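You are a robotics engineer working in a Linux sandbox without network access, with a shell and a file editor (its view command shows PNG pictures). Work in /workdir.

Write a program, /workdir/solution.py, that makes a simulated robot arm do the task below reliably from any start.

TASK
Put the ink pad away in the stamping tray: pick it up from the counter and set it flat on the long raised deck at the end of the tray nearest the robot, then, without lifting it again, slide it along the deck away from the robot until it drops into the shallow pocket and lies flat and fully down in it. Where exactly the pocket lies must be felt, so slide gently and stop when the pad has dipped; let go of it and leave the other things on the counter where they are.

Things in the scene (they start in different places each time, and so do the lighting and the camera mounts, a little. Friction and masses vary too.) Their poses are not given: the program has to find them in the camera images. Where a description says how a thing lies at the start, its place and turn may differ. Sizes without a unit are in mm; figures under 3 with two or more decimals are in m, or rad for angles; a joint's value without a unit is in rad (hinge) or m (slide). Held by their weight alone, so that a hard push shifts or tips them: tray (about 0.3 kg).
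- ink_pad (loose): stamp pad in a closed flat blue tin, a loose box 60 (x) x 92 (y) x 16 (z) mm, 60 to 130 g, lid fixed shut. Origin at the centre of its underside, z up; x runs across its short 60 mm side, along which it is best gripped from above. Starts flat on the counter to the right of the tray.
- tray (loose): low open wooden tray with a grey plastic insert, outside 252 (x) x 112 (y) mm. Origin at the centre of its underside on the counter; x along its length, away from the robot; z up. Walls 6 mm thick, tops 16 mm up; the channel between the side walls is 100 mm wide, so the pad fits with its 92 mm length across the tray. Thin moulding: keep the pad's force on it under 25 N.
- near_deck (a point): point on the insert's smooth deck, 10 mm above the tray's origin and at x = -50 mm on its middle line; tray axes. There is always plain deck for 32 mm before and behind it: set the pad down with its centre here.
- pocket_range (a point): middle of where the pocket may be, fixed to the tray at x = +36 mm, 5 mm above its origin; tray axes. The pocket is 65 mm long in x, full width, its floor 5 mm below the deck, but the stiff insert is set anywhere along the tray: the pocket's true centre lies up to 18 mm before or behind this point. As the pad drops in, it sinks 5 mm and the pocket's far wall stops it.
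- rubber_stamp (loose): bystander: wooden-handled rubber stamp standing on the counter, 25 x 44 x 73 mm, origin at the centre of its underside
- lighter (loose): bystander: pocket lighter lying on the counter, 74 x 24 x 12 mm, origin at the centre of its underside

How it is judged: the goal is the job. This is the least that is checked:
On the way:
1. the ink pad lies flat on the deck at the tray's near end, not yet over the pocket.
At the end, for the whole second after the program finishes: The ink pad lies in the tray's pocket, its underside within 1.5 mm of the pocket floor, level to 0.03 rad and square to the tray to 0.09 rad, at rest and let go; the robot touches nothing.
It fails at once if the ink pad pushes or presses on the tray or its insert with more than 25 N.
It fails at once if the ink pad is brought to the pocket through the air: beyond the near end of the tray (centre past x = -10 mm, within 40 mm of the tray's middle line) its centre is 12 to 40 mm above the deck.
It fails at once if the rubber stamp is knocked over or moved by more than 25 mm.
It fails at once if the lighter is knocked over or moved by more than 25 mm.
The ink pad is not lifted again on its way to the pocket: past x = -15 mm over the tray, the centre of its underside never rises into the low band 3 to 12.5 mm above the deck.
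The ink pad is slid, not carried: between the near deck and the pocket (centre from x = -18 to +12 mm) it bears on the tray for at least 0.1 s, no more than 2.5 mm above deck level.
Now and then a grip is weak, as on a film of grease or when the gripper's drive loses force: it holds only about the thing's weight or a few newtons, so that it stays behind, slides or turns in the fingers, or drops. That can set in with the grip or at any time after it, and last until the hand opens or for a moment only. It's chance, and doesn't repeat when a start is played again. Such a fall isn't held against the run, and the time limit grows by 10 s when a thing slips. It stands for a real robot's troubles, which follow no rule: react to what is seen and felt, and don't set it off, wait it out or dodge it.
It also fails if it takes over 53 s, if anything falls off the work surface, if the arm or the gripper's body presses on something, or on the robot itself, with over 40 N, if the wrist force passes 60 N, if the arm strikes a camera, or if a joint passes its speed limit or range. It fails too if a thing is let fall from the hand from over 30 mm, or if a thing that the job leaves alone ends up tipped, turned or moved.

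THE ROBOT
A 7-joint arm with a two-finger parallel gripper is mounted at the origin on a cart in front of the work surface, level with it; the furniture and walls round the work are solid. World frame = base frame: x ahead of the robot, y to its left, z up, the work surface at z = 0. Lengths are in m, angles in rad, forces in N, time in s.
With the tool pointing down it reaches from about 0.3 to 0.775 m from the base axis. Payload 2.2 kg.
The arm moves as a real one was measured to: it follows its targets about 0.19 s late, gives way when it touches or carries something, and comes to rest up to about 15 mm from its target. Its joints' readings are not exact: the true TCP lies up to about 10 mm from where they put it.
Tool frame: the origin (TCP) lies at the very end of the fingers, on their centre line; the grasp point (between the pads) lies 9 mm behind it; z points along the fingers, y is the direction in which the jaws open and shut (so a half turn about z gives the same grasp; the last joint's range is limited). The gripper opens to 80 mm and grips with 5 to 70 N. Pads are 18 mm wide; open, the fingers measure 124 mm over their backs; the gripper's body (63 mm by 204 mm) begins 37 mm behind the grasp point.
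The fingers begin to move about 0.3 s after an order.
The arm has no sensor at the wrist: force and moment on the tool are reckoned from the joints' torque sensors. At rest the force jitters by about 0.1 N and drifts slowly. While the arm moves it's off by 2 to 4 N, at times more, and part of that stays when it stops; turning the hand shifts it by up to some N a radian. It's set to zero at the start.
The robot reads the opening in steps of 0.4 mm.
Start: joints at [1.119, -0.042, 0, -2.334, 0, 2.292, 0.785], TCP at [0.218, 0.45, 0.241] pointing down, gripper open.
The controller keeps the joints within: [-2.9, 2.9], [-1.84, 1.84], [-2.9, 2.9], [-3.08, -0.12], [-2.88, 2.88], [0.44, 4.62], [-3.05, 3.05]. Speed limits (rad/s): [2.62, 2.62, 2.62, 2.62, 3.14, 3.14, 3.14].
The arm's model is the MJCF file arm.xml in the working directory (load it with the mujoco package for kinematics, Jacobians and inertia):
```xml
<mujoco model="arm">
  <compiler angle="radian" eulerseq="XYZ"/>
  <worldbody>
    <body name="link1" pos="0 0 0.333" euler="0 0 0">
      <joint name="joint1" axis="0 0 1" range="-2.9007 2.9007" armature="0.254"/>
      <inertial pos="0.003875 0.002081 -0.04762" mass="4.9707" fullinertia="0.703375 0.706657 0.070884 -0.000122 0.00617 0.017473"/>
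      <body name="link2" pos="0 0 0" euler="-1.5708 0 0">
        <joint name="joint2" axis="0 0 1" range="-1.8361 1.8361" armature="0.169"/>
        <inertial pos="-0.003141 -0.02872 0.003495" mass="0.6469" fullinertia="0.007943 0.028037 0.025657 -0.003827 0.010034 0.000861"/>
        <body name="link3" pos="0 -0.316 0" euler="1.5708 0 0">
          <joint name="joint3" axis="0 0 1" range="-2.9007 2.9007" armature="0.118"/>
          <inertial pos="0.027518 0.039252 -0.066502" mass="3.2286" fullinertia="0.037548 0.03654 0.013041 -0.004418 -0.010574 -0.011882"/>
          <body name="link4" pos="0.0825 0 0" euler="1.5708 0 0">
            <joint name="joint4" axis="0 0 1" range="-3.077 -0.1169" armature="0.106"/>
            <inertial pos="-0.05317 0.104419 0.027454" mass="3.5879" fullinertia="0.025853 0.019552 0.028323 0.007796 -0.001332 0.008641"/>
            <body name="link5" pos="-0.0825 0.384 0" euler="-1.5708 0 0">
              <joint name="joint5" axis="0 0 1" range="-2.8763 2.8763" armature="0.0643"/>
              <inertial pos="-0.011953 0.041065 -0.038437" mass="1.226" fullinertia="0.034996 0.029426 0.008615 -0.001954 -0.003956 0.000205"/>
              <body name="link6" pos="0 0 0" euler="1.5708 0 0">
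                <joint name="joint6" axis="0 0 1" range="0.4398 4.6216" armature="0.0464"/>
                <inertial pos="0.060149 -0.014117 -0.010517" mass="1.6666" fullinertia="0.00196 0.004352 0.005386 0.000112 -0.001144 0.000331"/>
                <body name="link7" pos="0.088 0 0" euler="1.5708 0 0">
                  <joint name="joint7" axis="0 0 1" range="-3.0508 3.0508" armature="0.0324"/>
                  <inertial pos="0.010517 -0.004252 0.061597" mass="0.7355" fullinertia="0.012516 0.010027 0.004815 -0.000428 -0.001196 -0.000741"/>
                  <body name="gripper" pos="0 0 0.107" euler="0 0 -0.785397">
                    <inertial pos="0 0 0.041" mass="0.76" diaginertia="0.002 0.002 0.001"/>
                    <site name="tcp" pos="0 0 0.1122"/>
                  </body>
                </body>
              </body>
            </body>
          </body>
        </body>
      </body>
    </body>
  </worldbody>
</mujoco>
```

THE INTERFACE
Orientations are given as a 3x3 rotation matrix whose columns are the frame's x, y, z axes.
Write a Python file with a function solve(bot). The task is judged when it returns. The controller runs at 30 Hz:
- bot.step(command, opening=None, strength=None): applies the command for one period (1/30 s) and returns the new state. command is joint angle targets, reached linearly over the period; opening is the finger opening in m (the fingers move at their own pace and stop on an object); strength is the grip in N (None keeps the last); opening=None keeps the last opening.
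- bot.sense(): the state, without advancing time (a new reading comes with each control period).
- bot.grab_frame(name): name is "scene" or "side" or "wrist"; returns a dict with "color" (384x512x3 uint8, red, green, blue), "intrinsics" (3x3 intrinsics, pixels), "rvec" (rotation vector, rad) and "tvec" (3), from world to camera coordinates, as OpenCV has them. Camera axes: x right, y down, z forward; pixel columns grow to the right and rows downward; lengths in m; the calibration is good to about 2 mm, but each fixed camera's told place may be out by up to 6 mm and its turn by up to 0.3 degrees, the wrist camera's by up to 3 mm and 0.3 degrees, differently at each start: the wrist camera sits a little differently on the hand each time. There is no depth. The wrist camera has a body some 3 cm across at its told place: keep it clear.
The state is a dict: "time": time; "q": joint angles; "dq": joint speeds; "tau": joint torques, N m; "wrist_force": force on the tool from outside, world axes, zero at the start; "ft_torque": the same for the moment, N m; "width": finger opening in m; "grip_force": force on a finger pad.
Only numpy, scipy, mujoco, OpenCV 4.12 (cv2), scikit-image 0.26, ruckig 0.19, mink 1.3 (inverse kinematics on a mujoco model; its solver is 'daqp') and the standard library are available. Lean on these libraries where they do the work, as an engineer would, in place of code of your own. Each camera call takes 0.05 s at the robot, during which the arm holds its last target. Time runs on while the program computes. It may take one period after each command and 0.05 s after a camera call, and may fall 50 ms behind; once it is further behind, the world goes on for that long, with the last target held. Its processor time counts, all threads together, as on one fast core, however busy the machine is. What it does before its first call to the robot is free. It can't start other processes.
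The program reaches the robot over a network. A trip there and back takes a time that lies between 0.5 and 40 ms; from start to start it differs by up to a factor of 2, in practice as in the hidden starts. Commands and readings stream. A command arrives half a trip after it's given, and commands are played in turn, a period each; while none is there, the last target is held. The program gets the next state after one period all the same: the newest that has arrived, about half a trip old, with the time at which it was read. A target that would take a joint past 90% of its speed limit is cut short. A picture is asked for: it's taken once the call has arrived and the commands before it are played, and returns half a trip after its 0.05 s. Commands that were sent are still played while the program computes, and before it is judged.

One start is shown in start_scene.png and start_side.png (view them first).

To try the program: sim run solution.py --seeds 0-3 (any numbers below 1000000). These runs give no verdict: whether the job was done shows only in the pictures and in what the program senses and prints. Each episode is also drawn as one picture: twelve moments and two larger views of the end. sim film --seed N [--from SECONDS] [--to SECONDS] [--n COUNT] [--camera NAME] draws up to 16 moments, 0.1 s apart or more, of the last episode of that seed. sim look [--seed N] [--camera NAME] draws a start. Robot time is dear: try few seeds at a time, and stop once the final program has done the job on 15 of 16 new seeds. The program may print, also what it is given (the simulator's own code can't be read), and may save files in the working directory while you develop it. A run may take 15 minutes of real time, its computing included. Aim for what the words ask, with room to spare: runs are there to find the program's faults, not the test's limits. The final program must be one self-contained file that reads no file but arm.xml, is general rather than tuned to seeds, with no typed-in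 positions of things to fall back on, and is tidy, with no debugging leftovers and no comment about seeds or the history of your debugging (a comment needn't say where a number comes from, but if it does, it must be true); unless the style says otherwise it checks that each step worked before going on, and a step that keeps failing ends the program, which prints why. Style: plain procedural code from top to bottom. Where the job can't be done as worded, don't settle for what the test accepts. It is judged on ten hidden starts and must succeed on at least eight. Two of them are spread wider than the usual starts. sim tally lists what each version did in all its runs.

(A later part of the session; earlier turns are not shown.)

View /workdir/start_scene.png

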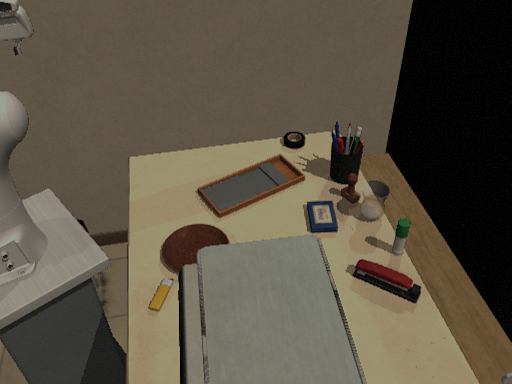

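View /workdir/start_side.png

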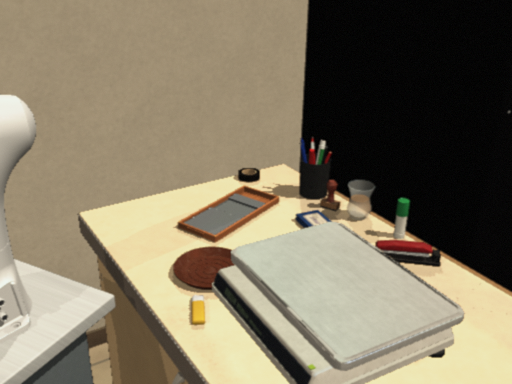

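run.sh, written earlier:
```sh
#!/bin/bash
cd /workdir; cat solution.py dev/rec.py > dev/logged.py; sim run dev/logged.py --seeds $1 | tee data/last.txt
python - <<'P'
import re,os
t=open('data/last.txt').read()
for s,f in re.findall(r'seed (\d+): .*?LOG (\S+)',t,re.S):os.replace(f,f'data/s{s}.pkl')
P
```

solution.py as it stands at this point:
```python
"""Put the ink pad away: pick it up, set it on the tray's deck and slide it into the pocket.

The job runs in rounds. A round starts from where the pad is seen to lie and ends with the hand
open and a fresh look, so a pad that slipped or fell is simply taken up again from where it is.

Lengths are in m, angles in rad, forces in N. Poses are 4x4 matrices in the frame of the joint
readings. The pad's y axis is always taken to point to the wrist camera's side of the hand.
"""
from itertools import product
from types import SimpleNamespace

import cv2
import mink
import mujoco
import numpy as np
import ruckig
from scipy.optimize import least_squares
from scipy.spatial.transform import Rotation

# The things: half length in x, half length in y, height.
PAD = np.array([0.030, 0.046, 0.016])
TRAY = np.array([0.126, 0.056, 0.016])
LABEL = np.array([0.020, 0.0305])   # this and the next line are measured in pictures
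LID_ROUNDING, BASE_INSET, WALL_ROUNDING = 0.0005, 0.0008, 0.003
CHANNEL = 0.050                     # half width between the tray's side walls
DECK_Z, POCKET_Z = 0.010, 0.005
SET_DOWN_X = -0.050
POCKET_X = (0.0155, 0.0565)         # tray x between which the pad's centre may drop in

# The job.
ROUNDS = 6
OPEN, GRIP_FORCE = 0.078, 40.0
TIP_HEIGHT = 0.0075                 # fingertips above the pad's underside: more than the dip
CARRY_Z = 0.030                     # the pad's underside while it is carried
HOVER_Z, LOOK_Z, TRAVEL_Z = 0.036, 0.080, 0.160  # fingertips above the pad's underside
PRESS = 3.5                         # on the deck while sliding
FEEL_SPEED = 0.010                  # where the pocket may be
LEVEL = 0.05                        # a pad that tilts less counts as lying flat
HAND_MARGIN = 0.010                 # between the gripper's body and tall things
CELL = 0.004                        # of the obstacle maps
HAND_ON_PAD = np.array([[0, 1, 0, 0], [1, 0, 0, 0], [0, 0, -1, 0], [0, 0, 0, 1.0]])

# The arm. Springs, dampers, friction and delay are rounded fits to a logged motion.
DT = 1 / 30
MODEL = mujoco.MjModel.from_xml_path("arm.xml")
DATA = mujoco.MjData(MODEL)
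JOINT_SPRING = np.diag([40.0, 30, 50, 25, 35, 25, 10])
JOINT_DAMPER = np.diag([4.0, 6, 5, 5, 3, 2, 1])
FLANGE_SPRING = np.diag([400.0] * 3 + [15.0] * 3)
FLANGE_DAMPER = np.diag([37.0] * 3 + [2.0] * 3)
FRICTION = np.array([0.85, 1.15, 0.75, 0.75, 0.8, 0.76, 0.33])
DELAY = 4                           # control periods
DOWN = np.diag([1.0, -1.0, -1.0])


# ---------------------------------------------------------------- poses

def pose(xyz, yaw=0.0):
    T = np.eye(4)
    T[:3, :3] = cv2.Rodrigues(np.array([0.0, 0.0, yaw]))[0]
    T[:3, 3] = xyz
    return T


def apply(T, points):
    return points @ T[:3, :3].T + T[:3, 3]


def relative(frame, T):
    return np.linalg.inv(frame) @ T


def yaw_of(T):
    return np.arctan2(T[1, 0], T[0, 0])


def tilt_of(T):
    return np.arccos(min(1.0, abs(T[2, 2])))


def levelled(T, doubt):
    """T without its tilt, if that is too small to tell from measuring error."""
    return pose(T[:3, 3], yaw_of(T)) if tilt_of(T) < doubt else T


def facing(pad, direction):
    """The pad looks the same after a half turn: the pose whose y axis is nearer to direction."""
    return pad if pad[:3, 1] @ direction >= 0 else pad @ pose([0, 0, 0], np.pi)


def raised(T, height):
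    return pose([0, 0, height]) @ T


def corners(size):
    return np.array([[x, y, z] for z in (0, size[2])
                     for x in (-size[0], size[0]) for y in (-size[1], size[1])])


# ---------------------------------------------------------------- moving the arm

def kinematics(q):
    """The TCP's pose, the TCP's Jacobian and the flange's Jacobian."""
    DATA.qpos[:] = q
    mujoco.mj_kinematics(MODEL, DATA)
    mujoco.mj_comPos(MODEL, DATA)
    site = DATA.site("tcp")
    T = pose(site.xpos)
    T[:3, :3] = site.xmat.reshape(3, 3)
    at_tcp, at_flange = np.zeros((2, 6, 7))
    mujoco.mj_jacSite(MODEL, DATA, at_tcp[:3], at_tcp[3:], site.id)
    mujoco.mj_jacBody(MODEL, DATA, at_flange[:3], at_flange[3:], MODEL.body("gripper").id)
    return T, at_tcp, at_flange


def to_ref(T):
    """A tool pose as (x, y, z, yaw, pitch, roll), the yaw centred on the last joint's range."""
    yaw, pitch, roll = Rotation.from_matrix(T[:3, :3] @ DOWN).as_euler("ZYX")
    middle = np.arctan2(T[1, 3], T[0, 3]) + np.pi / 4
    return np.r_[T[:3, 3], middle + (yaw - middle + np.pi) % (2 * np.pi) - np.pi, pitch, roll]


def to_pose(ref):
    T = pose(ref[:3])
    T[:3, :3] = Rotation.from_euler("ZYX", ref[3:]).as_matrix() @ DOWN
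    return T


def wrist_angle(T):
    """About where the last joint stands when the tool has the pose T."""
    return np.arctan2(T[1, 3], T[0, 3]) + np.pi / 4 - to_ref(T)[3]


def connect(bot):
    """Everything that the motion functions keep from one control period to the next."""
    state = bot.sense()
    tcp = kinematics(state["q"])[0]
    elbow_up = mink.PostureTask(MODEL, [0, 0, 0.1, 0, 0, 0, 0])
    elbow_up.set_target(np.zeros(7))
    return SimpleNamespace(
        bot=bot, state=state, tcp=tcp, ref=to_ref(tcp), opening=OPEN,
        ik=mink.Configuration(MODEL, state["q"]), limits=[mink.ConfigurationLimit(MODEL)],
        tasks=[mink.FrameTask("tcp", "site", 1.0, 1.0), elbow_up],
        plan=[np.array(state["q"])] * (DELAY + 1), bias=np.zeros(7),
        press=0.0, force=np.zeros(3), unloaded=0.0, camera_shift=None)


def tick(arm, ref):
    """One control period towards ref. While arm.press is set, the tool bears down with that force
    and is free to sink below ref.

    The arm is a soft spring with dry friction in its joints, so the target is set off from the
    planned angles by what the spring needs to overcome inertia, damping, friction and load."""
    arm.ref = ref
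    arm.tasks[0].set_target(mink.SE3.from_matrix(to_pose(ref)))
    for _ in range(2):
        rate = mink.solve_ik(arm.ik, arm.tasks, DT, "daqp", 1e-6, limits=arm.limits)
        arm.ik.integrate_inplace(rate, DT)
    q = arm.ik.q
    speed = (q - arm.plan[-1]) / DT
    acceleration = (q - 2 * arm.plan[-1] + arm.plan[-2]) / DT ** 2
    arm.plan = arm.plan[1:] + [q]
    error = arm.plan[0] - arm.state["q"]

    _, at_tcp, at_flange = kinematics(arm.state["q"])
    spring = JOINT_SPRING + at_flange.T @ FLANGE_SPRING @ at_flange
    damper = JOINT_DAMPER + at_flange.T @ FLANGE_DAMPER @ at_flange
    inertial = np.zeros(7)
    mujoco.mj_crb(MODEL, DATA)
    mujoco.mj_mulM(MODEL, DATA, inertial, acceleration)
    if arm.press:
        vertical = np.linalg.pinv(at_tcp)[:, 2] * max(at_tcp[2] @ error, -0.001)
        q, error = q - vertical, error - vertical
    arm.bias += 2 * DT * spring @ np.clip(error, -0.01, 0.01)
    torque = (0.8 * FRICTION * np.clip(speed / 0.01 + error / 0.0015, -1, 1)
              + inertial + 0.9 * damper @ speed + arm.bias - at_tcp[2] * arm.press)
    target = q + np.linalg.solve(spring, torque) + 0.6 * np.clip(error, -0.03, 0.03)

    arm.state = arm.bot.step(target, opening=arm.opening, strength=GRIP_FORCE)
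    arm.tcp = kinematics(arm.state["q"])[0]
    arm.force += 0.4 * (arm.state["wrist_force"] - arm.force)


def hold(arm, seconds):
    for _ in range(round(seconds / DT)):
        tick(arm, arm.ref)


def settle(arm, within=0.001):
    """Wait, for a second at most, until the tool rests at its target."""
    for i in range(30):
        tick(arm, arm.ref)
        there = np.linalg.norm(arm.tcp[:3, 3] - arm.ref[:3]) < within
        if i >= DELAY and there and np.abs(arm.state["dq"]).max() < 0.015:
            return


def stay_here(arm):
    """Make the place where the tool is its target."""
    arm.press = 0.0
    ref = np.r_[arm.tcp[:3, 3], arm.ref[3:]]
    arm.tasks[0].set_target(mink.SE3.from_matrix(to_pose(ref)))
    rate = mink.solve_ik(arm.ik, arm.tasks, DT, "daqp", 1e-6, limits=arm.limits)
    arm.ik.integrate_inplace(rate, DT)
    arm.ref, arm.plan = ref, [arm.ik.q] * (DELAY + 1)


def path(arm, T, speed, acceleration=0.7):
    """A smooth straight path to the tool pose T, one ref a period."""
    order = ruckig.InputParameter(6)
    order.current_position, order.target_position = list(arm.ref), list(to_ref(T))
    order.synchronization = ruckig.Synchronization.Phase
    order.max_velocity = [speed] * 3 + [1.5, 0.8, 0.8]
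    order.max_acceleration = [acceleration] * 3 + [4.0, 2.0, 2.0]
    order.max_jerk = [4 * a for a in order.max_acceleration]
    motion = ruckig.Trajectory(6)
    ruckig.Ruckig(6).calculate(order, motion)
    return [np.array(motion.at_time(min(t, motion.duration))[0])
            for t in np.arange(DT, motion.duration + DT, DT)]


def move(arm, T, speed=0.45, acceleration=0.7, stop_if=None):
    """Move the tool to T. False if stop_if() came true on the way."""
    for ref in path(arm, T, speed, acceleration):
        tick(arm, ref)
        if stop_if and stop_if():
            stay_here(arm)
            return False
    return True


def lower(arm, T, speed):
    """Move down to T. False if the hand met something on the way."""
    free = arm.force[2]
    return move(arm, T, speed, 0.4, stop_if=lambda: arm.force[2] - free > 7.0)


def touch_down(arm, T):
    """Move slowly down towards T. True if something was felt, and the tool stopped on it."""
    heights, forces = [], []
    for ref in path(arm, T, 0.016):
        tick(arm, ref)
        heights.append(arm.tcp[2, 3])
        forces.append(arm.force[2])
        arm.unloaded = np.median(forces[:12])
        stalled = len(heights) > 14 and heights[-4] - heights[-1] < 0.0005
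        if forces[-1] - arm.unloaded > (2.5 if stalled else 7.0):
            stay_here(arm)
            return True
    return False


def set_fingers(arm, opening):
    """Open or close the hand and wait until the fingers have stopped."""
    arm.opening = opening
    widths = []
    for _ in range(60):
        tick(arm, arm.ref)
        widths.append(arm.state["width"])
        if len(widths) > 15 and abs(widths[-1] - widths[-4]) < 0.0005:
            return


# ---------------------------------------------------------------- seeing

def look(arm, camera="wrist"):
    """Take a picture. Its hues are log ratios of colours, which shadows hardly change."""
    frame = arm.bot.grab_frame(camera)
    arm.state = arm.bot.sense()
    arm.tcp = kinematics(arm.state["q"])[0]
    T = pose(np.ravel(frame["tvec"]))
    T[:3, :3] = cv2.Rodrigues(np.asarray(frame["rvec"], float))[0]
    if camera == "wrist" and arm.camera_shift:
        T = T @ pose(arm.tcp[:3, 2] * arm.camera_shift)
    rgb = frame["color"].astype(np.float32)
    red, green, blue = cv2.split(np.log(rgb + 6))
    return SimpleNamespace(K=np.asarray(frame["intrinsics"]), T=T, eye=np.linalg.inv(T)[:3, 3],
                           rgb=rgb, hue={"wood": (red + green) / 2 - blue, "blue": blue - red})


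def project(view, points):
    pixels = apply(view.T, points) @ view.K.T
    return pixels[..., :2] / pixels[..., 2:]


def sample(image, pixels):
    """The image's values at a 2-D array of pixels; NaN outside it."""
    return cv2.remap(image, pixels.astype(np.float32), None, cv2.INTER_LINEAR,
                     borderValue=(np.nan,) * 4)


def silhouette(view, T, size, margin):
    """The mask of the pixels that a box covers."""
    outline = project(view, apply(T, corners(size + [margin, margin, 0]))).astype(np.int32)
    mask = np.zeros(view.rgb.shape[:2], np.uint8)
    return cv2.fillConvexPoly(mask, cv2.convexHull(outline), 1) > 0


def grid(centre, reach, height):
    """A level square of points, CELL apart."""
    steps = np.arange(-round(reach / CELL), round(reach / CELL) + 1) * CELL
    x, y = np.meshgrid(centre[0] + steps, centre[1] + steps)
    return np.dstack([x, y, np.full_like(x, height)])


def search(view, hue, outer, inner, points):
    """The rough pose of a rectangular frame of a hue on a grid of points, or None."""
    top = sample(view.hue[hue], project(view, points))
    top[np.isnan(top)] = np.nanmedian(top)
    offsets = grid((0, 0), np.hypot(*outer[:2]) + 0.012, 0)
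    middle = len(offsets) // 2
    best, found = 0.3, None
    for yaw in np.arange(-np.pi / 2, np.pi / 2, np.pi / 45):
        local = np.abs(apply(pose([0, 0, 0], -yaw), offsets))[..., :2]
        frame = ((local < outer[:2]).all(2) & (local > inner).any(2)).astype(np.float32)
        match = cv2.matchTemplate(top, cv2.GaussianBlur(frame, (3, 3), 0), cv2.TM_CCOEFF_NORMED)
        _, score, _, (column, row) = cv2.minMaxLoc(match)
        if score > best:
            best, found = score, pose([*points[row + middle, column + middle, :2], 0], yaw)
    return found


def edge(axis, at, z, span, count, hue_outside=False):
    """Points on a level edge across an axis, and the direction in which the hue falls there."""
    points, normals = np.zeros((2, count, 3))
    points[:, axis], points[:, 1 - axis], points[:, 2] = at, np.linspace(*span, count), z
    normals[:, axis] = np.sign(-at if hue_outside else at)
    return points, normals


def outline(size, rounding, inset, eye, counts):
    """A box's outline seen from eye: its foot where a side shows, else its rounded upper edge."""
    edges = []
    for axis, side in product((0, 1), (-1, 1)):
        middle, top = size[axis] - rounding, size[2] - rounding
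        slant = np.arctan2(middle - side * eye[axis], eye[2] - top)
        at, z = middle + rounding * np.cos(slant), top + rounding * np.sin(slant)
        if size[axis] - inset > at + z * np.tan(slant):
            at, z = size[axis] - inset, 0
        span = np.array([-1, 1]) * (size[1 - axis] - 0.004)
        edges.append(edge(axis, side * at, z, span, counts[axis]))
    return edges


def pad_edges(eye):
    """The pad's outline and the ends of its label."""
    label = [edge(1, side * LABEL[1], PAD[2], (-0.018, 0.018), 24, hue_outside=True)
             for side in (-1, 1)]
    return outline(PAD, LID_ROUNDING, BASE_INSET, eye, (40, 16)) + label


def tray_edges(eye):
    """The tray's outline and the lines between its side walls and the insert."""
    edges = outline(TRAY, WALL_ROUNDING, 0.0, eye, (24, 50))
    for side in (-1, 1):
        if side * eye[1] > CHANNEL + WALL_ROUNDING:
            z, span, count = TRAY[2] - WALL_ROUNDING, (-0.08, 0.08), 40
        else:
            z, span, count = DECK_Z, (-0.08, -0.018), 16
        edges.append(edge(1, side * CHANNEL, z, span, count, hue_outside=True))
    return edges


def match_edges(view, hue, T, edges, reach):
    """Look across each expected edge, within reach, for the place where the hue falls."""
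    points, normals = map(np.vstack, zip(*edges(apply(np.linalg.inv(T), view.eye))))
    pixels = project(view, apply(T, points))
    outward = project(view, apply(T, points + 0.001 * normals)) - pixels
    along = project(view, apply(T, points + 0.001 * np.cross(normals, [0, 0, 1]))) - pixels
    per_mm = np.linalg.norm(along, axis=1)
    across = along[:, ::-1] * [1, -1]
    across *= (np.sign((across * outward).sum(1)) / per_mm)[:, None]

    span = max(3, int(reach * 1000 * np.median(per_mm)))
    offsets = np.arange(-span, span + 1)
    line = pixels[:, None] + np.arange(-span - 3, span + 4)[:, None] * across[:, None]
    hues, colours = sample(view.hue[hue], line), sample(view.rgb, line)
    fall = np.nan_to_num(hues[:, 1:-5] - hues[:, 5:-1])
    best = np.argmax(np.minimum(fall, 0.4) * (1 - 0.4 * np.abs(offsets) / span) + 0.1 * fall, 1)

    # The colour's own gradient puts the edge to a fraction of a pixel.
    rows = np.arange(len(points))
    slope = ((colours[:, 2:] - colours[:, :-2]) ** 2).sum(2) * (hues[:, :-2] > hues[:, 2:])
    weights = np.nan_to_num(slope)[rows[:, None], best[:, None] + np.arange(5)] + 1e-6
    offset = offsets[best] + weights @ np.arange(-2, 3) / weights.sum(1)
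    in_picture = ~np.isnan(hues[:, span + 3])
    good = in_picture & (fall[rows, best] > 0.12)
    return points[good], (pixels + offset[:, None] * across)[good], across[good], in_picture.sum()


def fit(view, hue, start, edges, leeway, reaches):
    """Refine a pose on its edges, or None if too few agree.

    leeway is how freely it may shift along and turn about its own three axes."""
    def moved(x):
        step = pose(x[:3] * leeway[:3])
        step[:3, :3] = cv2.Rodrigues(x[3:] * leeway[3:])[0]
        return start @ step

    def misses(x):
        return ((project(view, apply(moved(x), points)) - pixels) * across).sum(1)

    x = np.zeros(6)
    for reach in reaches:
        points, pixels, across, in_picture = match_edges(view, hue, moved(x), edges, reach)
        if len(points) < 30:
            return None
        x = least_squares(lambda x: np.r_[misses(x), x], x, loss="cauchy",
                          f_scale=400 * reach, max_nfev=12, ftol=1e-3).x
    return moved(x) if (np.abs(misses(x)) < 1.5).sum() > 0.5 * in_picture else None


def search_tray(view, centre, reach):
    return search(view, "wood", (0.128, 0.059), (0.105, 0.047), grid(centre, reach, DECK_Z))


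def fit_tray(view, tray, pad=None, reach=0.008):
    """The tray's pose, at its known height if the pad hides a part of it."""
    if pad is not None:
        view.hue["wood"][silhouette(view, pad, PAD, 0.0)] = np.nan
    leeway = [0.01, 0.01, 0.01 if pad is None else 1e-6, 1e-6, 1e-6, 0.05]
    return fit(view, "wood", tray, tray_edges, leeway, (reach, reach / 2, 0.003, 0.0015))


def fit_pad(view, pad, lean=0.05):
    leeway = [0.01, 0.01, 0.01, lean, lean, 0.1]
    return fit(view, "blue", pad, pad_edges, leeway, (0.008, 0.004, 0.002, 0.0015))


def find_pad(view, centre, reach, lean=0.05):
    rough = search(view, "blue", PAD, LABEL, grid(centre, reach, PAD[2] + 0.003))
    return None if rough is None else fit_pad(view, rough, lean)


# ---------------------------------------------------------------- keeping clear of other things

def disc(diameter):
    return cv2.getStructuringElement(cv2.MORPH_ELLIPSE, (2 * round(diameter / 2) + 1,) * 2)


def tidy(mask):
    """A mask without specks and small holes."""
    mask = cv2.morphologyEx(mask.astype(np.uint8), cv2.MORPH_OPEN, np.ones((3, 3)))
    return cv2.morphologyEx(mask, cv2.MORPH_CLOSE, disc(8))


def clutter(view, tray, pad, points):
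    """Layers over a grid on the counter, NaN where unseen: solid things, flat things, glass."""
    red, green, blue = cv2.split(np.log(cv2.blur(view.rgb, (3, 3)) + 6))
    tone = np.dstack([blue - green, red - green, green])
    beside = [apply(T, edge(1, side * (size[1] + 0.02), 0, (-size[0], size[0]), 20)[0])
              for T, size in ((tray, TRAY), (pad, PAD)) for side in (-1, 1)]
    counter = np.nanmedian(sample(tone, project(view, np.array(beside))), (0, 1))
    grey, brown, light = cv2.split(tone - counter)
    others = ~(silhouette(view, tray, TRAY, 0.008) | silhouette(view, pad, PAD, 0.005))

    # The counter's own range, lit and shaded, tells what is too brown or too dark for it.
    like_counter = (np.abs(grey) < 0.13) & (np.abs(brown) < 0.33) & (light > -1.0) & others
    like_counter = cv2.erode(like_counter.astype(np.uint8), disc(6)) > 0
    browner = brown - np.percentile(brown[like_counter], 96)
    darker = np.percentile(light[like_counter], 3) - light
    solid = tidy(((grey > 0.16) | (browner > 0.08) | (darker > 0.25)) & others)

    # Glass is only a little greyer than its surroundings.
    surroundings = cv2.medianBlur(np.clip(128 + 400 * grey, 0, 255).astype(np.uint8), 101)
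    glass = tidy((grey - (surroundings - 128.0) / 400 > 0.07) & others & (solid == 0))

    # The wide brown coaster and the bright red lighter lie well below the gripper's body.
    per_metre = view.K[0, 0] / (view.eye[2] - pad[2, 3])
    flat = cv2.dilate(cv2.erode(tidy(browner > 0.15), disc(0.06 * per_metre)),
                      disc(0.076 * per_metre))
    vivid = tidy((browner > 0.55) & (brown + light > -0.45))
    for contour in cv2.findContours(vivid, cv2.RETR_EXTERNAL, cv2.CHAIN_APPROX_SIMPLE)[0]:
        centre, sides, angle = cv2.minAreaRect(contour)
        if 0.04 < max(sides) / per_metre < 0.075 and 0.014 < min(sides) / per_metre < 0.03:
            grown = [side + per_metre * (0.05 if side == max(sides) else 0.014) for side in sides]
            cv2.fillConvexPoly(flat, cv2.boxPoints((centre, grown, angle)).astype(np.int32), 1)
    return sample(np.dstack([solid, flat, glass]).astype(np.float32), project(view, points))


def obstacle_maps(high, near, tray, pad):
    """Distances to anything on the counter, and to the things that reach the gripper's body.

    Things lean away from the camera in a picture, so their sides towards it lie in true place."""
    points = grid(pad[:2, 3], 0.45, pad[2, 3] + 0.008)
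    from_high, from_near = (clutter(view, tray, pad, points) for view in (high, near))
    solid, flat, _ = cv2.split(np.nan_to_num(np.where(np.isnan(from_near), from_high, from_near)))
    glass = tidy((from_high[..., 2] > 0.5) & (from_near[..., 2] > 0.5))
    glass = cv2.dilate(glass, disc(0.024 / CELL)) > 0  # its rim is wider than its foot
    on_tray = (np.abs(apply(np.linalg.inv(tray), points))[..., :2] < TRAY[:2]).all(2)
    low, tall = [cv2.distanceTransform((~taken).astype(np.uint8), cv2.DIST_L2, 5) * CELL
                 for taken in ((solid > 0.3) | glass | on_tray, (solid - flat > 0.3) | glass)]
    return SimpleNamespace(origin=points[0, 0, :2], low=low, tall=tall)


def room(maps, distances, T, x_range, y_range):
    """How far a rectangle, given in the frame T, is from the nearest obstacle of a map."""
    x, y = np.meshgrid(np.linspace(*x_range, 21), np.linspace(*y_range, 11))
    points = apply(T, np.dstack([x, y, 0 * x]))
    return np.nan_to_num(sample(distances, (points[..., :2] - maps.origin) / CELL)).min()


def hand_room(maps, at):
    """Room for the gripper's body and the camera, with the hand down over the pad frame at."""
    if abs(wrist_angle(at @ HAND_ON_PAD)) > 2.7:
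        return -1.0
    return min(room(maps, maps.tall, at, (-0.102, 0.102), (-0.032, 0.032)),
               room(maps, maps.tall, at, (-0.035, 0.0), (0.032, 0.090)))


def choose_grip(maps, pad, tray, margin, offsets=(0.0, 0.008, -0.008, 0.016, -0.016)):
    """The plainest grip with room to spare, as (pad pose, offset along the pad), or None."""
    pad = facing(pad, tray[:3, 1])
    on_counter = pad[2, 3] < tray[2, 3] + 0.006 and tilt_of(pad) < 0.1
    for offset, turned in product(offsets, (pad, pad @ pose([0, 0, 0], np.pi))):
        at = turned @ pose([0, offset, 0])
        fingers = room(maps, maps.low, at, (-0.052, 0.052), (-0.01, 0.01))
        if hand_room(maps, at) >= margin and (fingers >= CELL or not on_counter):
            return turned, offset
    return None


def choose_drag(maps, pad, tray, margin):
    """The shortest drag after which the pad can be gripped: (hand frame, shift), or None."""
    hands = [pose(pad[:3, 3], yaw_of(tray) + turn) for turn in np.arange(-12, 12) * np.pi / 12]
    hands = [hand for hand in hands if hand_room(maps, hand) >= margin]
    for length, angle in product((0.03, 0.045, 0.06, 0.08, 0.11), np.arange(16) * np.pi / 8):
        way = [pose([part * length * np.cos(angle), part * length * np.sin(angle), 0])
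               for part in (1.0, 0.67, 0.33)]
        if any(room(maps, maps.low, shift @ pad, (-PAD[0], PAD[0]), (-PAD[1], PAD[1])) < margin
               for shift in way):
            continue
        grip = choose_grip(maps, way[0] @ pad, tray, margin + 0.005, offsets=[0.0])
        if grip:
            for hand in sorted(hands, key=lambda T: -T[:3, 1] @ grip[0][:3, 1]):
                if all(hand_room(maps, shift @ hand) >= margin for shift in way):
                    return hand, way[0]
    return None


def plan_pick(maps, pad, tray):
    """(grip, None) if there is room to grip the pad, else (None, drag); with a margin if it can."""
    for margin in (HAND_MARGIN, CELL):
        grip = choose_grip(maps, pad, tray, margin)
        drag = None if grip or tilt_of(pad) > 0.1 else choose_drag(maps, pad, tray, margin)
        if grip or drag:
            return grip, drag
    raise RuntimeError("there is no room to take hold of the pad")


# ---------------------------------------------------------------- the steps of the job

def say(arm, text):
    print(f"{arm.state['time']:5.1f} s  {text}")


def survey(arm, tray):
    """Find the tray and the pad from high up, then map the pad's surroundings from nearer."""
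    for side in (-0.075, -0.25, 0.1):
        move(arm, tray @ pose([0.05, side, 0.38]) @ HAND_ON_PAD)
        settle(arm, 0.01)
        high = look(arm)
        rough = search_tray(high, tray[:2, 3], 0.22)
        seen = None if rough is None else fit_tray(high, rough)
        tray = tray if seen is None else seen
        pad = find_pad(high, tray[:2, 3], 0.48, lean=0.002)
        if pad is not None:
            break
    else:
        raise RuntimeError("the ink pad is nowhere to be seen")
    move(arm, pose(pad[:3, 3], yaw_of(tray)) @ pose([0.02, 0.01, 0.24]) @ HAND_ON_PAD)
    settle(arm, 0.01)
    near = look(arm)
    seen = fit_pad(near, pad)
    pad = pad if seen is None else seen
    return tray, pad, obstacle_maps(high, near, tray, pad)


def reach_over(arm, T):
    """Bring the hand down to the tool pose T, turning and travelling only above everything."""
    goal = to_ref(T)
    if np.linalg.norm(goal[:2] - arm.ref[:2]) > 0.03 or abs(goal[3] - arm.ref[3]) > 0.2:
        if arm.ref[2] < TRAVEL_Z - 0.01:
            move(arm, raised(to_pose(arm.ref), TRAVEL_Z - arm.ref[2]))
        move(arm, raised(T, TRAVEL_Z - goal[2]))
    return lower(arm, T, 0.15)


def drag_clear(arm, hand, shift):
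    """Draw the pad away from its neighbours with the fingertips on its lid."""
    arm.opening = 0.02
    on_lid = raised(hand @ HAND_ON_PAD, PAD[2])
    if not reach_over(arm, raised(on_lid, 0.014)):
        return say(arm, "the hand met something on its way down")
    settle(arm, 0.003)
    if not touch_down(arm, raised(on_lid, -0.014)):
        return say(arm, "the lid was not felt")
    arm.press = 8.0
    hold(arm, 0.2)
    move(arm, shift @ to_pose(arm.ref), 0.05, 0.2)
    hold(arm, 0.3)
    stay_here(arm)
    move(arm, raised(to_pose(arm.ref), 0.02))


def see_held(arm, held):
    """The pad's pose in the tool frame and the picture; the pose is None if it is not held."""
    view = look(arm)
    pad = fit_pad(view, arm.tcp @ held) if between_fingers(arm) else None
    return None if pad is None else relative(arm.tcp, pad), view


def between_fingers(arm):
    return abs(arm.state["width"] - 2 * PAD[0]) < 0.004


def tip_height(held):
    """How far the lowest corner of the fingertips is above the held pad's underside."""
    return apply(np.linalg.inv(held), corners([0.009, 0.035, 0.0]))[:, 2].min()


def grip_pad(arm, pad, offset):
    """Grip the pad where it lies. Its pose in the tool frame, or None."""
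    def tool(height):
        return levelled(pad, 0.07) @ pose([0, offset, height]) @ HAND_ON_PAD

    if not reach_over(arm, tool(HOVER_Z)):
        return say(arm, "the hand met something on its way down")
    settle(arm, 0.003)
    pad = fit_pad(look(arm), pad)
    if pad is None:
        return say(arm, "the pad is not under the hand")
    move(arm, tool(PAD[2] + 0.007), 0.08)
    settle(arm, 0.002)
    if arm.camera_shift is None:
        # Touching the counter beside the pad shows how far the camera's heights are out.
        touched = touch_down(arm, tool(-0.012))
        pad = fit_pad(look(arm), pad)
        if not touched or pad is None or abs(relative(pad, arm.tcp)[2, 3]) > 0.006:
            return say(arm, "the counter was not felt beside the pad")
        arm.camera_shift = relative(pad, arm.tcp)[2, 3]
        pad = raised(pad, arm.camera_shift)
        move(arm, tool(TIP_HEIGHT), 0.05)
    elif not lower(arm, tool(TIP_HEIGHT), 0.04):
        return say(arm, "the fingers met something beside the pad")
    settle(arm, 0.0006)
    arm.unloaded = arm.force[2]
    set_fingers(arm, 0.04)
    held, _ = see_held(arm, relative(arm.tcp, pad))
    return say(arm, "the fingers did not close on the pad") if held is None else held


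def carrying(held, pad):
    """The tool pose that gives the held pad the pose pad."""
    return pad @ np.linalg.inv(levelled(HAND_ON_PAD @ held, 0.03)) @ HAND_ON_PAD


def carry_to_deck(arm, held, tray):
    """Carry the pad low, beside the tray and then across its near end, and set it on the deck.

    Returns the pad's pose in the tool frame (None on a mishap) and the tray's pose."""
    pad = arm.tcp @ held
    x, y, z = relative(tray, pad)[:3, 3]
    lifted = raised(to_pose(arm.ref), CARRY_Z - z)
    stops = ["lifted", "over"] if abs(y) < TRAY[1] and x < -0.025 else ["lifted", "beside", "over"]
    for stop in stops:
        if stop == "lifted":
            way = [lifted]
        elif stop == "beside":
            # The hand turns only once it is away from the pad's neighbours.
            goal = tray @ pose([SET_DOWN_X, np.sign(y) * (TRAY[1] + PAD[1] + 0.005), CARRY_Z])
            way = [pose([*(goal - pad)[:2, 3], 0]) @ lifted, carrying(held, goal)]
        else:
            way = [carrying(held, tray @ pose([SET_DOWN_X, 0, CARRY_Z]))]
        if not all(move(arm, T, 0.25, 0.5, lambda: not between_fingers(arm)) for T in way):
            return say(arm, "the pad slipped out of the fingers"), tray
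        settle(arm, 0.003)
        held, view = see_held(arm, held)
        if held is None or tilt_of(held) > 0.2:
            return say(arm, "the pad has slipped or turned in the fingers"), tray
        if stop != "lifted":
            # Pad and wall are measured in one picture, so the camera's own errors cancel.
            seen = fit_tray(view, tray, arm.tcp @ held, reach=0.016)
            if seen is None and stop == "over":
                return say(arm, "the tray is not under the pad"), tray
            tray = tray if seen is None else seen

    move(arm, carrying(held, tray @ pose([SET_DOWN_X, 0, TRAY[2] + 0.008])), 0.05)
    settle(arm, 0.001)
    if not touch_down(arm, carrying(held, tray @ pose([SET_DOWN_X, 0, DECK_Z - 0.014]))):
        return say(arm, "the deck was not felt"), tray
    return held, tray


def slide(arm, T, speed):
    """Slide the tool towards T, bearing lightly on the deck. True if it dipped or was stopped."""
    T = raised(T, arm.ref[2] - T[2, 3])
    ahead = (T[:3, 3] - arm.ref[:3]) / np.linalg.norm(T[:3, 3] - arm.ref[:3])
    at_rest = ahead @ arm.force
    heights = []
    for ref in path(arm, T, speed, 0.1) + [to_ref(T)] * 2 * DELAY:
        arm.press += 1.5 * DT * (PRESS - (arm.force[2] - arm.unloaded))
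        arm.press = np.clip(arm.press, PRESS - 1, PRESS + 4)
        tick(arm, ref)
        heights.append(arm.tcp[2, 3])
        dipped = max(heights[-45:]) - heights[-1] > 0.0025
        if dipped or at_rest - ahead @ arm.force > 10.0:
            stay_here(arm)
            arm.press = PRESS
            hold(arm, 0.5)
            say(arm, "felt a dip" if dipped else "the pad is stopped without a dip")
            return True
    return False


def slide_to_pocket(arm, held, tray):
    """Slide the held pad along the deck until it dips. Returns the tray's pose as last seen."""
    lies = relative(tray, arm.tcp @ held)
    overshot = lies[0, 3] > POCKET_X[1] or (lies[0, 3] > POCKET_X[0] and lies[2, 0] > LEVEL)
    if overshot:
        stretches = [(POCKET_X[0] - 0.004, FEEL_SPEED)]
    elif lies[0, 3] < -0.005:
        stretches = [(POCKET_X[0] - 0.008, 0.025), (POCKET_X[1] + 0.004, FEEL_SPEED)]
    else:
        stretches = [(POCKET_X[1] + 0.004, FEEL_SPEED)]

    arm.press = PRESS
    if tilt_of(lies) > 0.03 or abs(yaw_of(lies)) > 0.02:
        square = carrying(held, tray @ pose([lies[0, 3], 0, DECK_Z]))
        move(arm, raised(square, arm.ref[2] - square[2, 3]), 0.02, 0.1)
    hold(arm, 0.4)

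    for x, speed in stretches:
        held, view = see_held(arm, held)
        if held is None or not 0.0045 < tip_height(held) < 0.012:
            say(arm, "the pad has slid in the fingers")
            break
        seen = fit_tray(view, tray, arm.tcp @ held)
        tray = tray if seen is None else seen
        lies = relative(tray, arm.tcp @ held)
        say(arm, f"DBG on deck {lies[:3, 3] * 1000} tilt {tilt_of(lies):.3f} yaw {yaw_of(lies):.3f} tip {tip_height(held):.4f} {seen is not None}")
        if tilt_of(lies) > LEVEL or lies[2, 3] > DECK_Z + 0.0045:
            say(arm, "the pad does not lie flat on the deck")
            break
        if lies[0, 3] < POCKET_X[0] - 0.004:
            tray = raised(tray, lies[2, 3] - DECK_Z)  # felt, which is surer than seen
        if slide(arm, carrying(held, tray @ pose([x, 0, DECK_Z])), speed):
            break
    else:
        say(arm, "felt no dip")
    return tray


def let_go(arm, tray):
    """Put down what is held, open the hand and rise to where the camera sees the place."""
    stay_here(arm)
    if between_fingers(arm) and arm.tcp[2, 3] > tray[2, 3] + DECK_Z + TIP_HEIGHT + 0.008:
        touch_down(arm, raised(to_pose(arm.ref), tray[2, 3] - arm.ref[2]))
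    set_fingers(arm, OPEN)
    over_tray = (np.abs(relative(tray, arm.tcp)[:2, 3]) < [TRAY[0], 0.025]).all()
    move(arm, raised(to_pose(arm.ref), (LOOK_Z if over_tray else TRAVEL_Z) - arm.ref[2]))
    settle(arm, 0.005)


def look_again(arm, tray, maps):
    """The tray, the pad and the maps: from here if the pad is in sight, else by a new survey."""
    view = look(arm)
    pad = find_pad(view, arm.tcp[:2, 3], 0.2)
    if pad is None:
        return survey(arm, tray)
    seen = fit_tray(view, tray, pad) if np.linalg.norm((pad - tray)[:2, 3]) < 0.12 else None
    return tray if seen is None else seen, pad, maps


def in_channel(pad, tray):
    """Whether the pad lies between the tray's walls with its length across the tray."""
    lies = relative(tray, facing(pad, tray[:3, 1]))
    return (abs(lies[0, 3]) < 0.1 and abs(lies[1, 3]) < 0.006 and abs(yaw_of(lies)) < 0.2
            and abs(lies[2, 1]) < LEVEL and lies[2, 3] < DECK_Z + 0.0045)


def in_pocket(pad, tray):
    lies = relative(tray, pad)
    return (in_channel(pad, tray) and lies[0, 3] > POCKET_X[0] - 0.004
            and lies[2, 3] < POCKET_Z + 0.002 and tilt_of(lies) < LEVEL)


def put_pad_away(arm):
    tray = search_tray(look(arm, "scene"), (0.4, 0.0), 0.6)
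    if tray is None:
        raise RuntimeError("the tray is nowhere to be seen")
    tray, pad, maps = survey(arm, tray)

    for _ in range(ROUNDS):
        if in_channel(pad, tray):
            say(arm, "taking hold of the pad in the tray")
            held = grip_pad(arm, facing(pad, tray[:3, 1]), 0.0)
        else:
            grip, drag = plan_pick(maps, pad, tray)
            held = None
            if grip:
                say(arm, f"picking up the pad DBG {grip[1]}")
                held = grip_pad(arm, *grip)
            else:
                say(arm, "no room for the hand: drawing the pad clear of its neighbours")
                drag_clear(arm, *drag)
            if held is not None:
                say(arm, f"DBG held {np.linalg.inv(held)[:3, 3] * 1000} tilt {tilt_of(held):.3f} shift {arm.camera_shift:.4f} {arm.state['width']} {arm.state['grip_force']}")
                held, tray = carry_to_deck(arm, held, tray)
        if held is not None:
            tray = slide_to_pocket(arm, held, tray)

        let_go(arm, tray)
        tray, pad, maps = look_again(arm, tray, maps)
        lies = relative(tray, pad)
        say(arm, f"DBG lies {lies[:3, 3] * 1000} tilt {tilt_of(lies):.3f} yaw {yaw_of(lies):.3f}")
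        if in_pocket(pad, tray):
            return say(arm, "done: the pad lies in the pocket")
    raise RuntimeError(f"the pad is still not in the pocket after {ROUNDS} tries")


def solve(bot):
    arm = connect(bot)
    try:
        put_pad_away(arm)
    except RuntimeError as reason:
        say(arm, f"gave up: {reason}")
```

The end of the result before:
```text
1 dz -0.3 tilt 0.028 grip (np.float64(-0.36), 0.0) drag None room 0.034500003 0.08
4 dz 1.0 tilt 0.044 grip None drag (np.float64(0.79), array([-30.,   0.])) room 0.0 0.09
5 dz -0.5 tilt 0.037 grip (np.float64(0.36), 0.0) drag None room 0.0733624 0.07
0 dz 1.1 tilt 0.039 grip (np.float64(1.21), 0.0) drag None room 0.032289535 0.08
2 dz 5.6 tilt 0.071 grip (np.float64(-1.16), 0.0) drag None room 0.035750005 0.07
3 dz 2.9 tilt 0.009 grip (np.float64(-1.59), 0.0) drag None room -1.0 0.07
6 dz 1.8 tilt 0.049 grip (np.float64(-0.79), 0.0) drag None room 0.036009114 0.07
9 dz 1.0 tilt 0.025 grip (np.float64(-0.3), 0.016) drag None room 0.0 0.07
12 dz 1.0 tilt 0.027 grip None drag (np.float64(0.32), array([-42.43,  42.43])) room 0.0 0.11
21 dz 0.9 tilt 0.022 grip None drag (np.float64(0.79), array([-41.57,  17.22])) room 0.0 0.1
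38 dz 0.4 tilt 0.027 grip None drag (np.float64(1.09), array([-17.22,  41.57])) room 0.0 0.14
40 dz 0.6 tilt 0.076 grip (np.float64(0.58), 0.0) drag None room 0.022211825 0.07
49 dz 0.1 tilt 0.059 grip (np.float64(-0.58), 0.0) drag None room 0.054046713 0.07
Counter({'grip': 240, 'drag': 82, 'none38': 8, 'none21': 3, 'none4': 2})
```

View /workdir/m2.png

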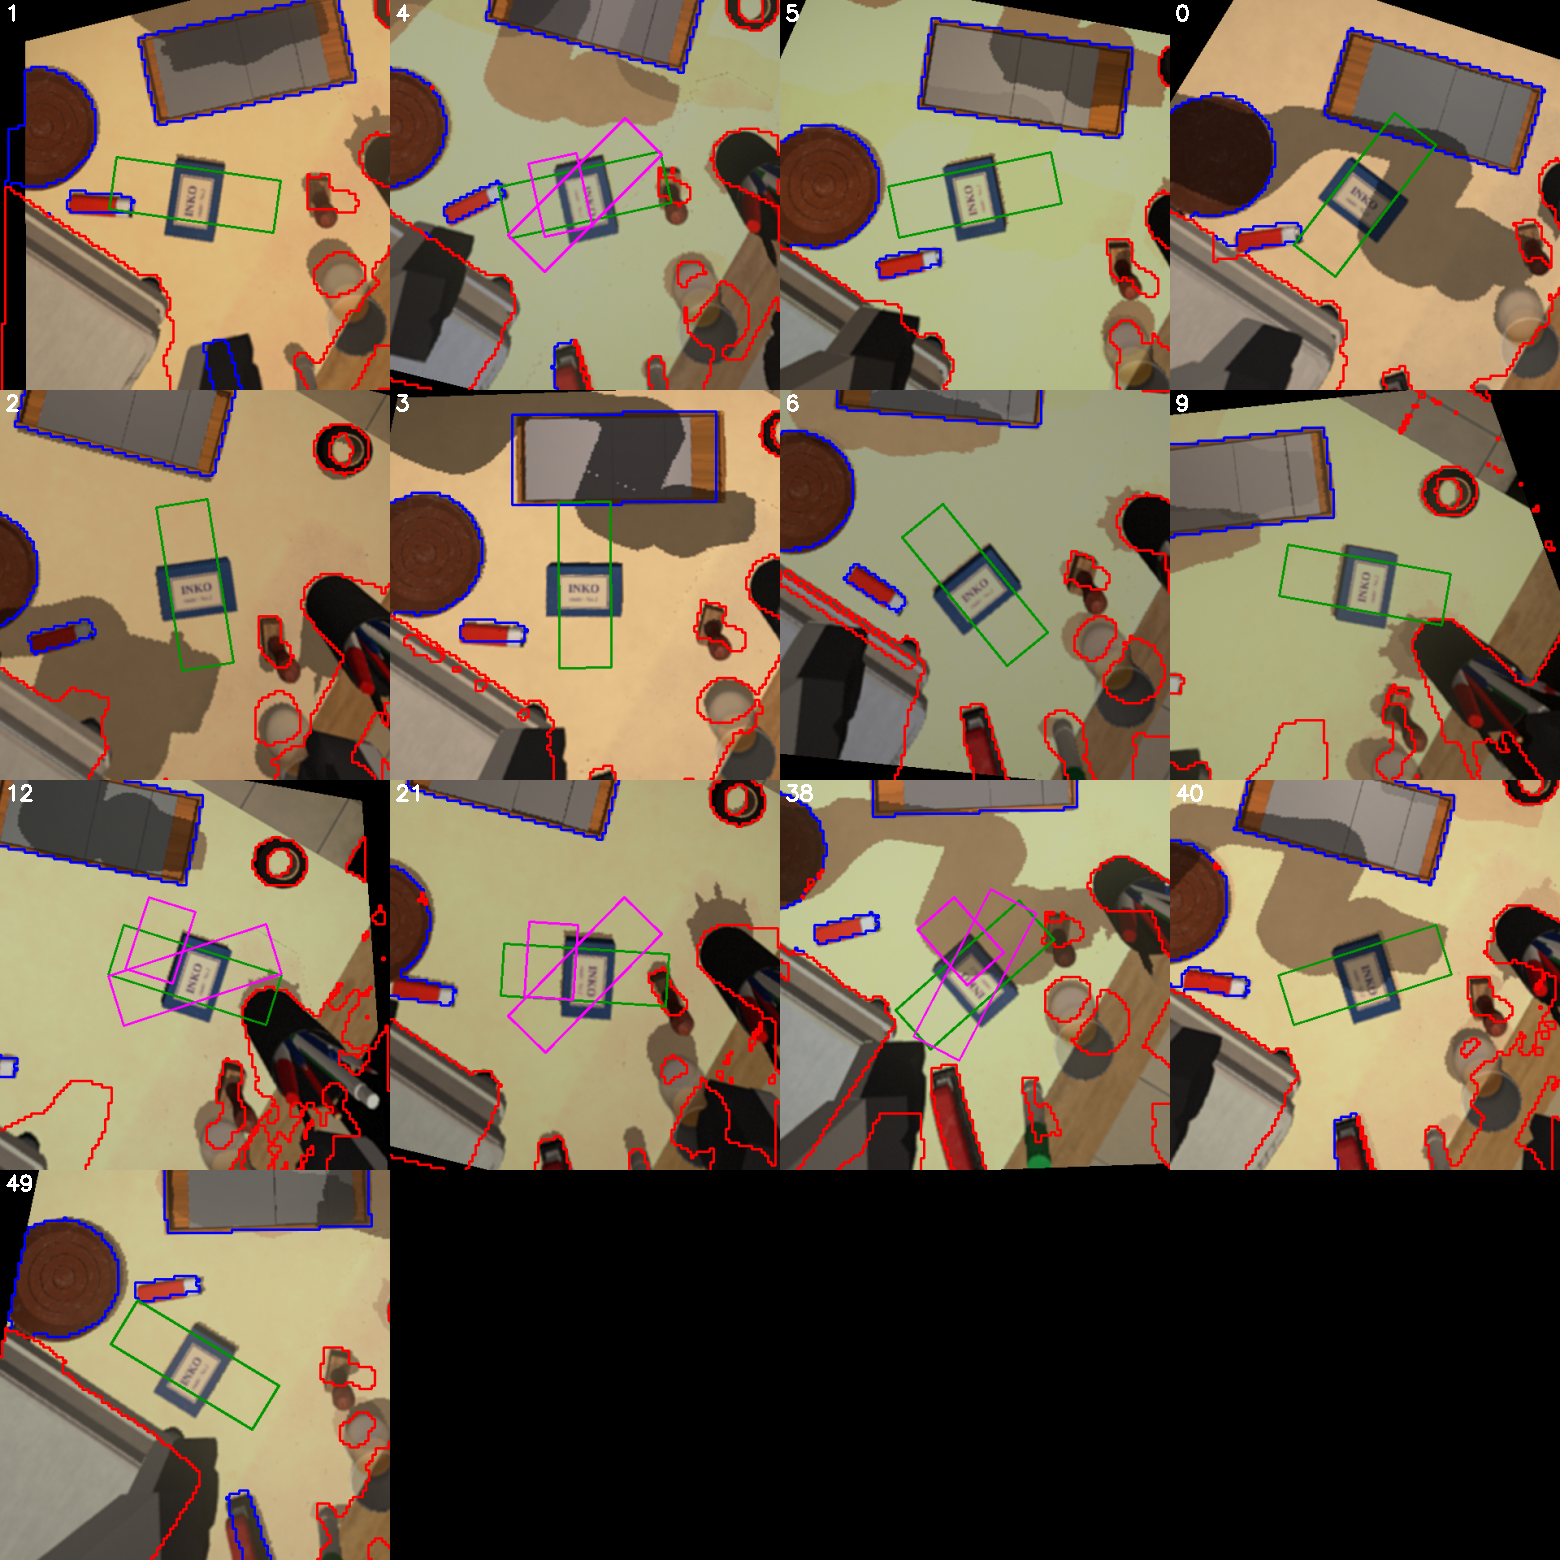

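```bash
cd /workdir; python - <<'E'
s=open('solution.py').read()
def rep(a,b):
    global s
    assert s.count(a)==1,(s.count(a),a);s=s.replace(a,b)
def between(a,b,new):
    global s
    i=s.index(a);j=s.index(b,i);s=s[:i]+new+s[j:]
rep("PRESS = 3.5 ","PRESS = 3.0 ");rep("PRESS - 1, PRESS + 4","PRESS - 0.5, PRESS + 3")
between("def fit_tray","# ---------------------------------------------------------------- keeping",'''def fit_tray(view, tray, pad=None):
    """The tray's pose, at its known height if the pad hides a part of it."""
    if pad is not None:
        view.hue["wood"][silhouette(view, pad, PAD, 0.0)] = np.nan
    leeway = [0.01, 0.01, 0.01 if pad is None else 1e-6, 1e-6, 1e-6, 0.05]
    return fit(view, "wood", tray, tray_edges, leeway, (0.016, 0.008, 0.003, 0.0015))


def fit_pad(view, pad):
    """The pad's pose. From afar its tilt is hard to see, so a level pad is tried first."""
    afar = view.eye[2] - pad[2, 3] > 0.3
    for lean in (1e-6, 0.05) if afar else (0.05,):
        leeway = [0.01, 0.01, 0.01, lean, lean, 0.1]
        seen = fit(view, "blue", pad, pad_edges, leeway, (0.008, 0.004, 0.002, 0.0015))
        if seen is not None:
            return seen
    return None


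def find_pad(view, centre, reach):
    rough = search(view, "blue", PAD, LABEL, grid(centre, reach, PAD[2] + 0.003))
    return None if rough is None else fit_pad(view, rough)


''')
rep(", lean=0.002)",")");rep(", reach=0.016)",")")
rep("pad[2, 3] < tray[2, 3] + 0.006 and tilt_of(pad) < 0.1","pad[2, 3] < tray[2, 3] + 0.008 and tilt_of(pad) < 0.12")
rep("tilt_of(pad) > 0.1 else","tilt_of(pad) > 0.12 else")
open('solution.py','w').write(s)
E
sed -i 's/,.48,.002)/,.48)/' dev/maps.py; python dev/maps.py 1 4 5 0 2 3 6 9 12 21 38 40 49 | cut -c1-100; dev/run.sh 4-5
```

```text
1 dz 0.2 tilt 0.000 grip (np.float64(-0.36), 0.0) drag None room 0.034500003 0.08
4 dz 2.0 tilt 0.000 grip None drag (np.float64(0.79), array([-41.57,  17.22])) room 0.0 0.1
5 dz 0.1 tilt 0.000 grip (np.float64(0.36), 0.0) drag None room 0.0733624 0.07
0 dz 0.7 tilt 0.000 grip (np.float64(1.22), 0.0) drag None room 0.032086823 0.07
2 dz 4.3 tilt 0.000 grip (np.float64(-1.17), 0.0) drag None room 0.039181396 0.08
3 dz 1.5 tilt 0.000 grip (np.float64(-1.59), 0.0) drag None room -1.0 0.07
6 dz 2.5 tilt 0.000 grip (np.float64(-0.79), 0.0) drag None room 0.035683338 0.07
9 dz 1.4 tilt 0.000 grip (np.float64(-0.3), 0.016) drag None room 0.0 0.07
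12 dz 1.4 tilt 0.000 grip None drag (np.float64(0.32), array([-42.43,  42.43])) room 0.0 0.1
21 dz 1.2 tilt 0.000 grip None drag (np.float64(0.79), array([-41.57,  17.22])) room 0.0 0.09
38 dz 0.7 tilt 0.000 grip None drag (np.float64(-1.01), array([-22.96,  55.43])) room 0.0 0.1
40 dz 2.1 tilt 0.000 grip (np.float64(0.58), 0.0) drag None room 0.02198644 0.07
49 dz 0.8 tilt 0.000 grip (np.float64(-0.58), 0.0) drag None room 0.053946324 0.07
Counter({'grip': 234, 'drag': 82, 'none38': 8, 'none21': 3, 'none4': 2})
seed 4: ran (50.48 s, 0.38 s of it while the program computed)
  peaks (forces smoothed over 0.04 s; joint_speed as a share of its limit): {'wrist_N': 10.01, 'joint_speed': 0.48}
  printed:
      4.5 s  no room for the hand: drawing the pad clear of its neighbours
     13.7 s  DBG lies [ 8.96812331e+00 -2.25999618e+02 -1.44302208e-01] tilt 0.017 yaw 0.333
     13.7 s  picking up the pad DBG 0.0
     20.5 s  DBG held [ 0.27517114 -0.19935924  7.37961576] tilt 0.010 shift 0.0023 0.06006 39.997687339782715
     27.7 s  DBG on deck [-49.15373235   0.23558038  12.00462363] tilt 0.006 yaw 0.000 tip 0.0069 True
     30.3 s  felt a dip
     32.3 s  DBG lies [-6.13112154  1.52424367 10.32189673] tilt 0.019 yaw 0.000
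     32.3 s  taking hold of the pad in the tray
     36.2 s  the pad has slid in the fingers
     38.2 s  DBG lies [-6.75465734  1.52553754 10.39096014] tilt 0.017 yaw 0.006
     38.2 s  taking hold of the pad in the tray
     42.1 s  DBG on deck [-7.28897613  0.97795559 10.10903799] tilt 0.011 yaw 0.005 tip 0.0073 True
     43.5 s  DBG on deck [ 7.02206813  0.65645118 10.06190618] tilt 0.012 yaw 0.003 tip 0.0073 True
     47.3 s  felt a dip
     49.1 s  DBG lies [37.78278662  1.92408797  6.88885333] tilt 0.031 yaw 0.005
     49.1 s  done: the pad lies in the pocket
    LOG data/r300182.pkl
    raw peak Fz while sliding 25.6
seed 5: ran (26.8 s, 0.39 s of it while the program computed)
  peaks (forces smoothed over 0.04 s; joint_speed as a share of its limit): {'wrist_N': 7.52, 'joint_speed': 0.46}
  printed:
      4.4 s  picking up the pad DBG 0.0
     11.3 s  DBG held [-0.4513419  -0.27783548  7.39132602] tilt 0.009 shift 0.0014 0.06006 39.999398589134216
     18.3 s  DBG on deck [-48.98200779  -0.20214312  11.09167504] tilt 0.007 yaw 0.000 tip 0.0071 True
     21.4 s  DBG on deck [ 7.12649762  0.5756293  10.00095212] tilt 0.008 yaw 0.001 tip 0.0071 True
     23.4 s  felt a dip
     25.4 s  DBG lies [19.90115968  1.05787125  5.15622329] tilt 0.020 yaw 0.002
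     25.4 s  done: the pad lies in the pocket
    LOG data/r724638.pkl
    raw peak Fz while sliding 15.1
seed 4 drawn, picture: /workdir/pics/film_19_4.png
seed 5 drawn, picture: /workdir/pics/film_19_5.png
2 run
```

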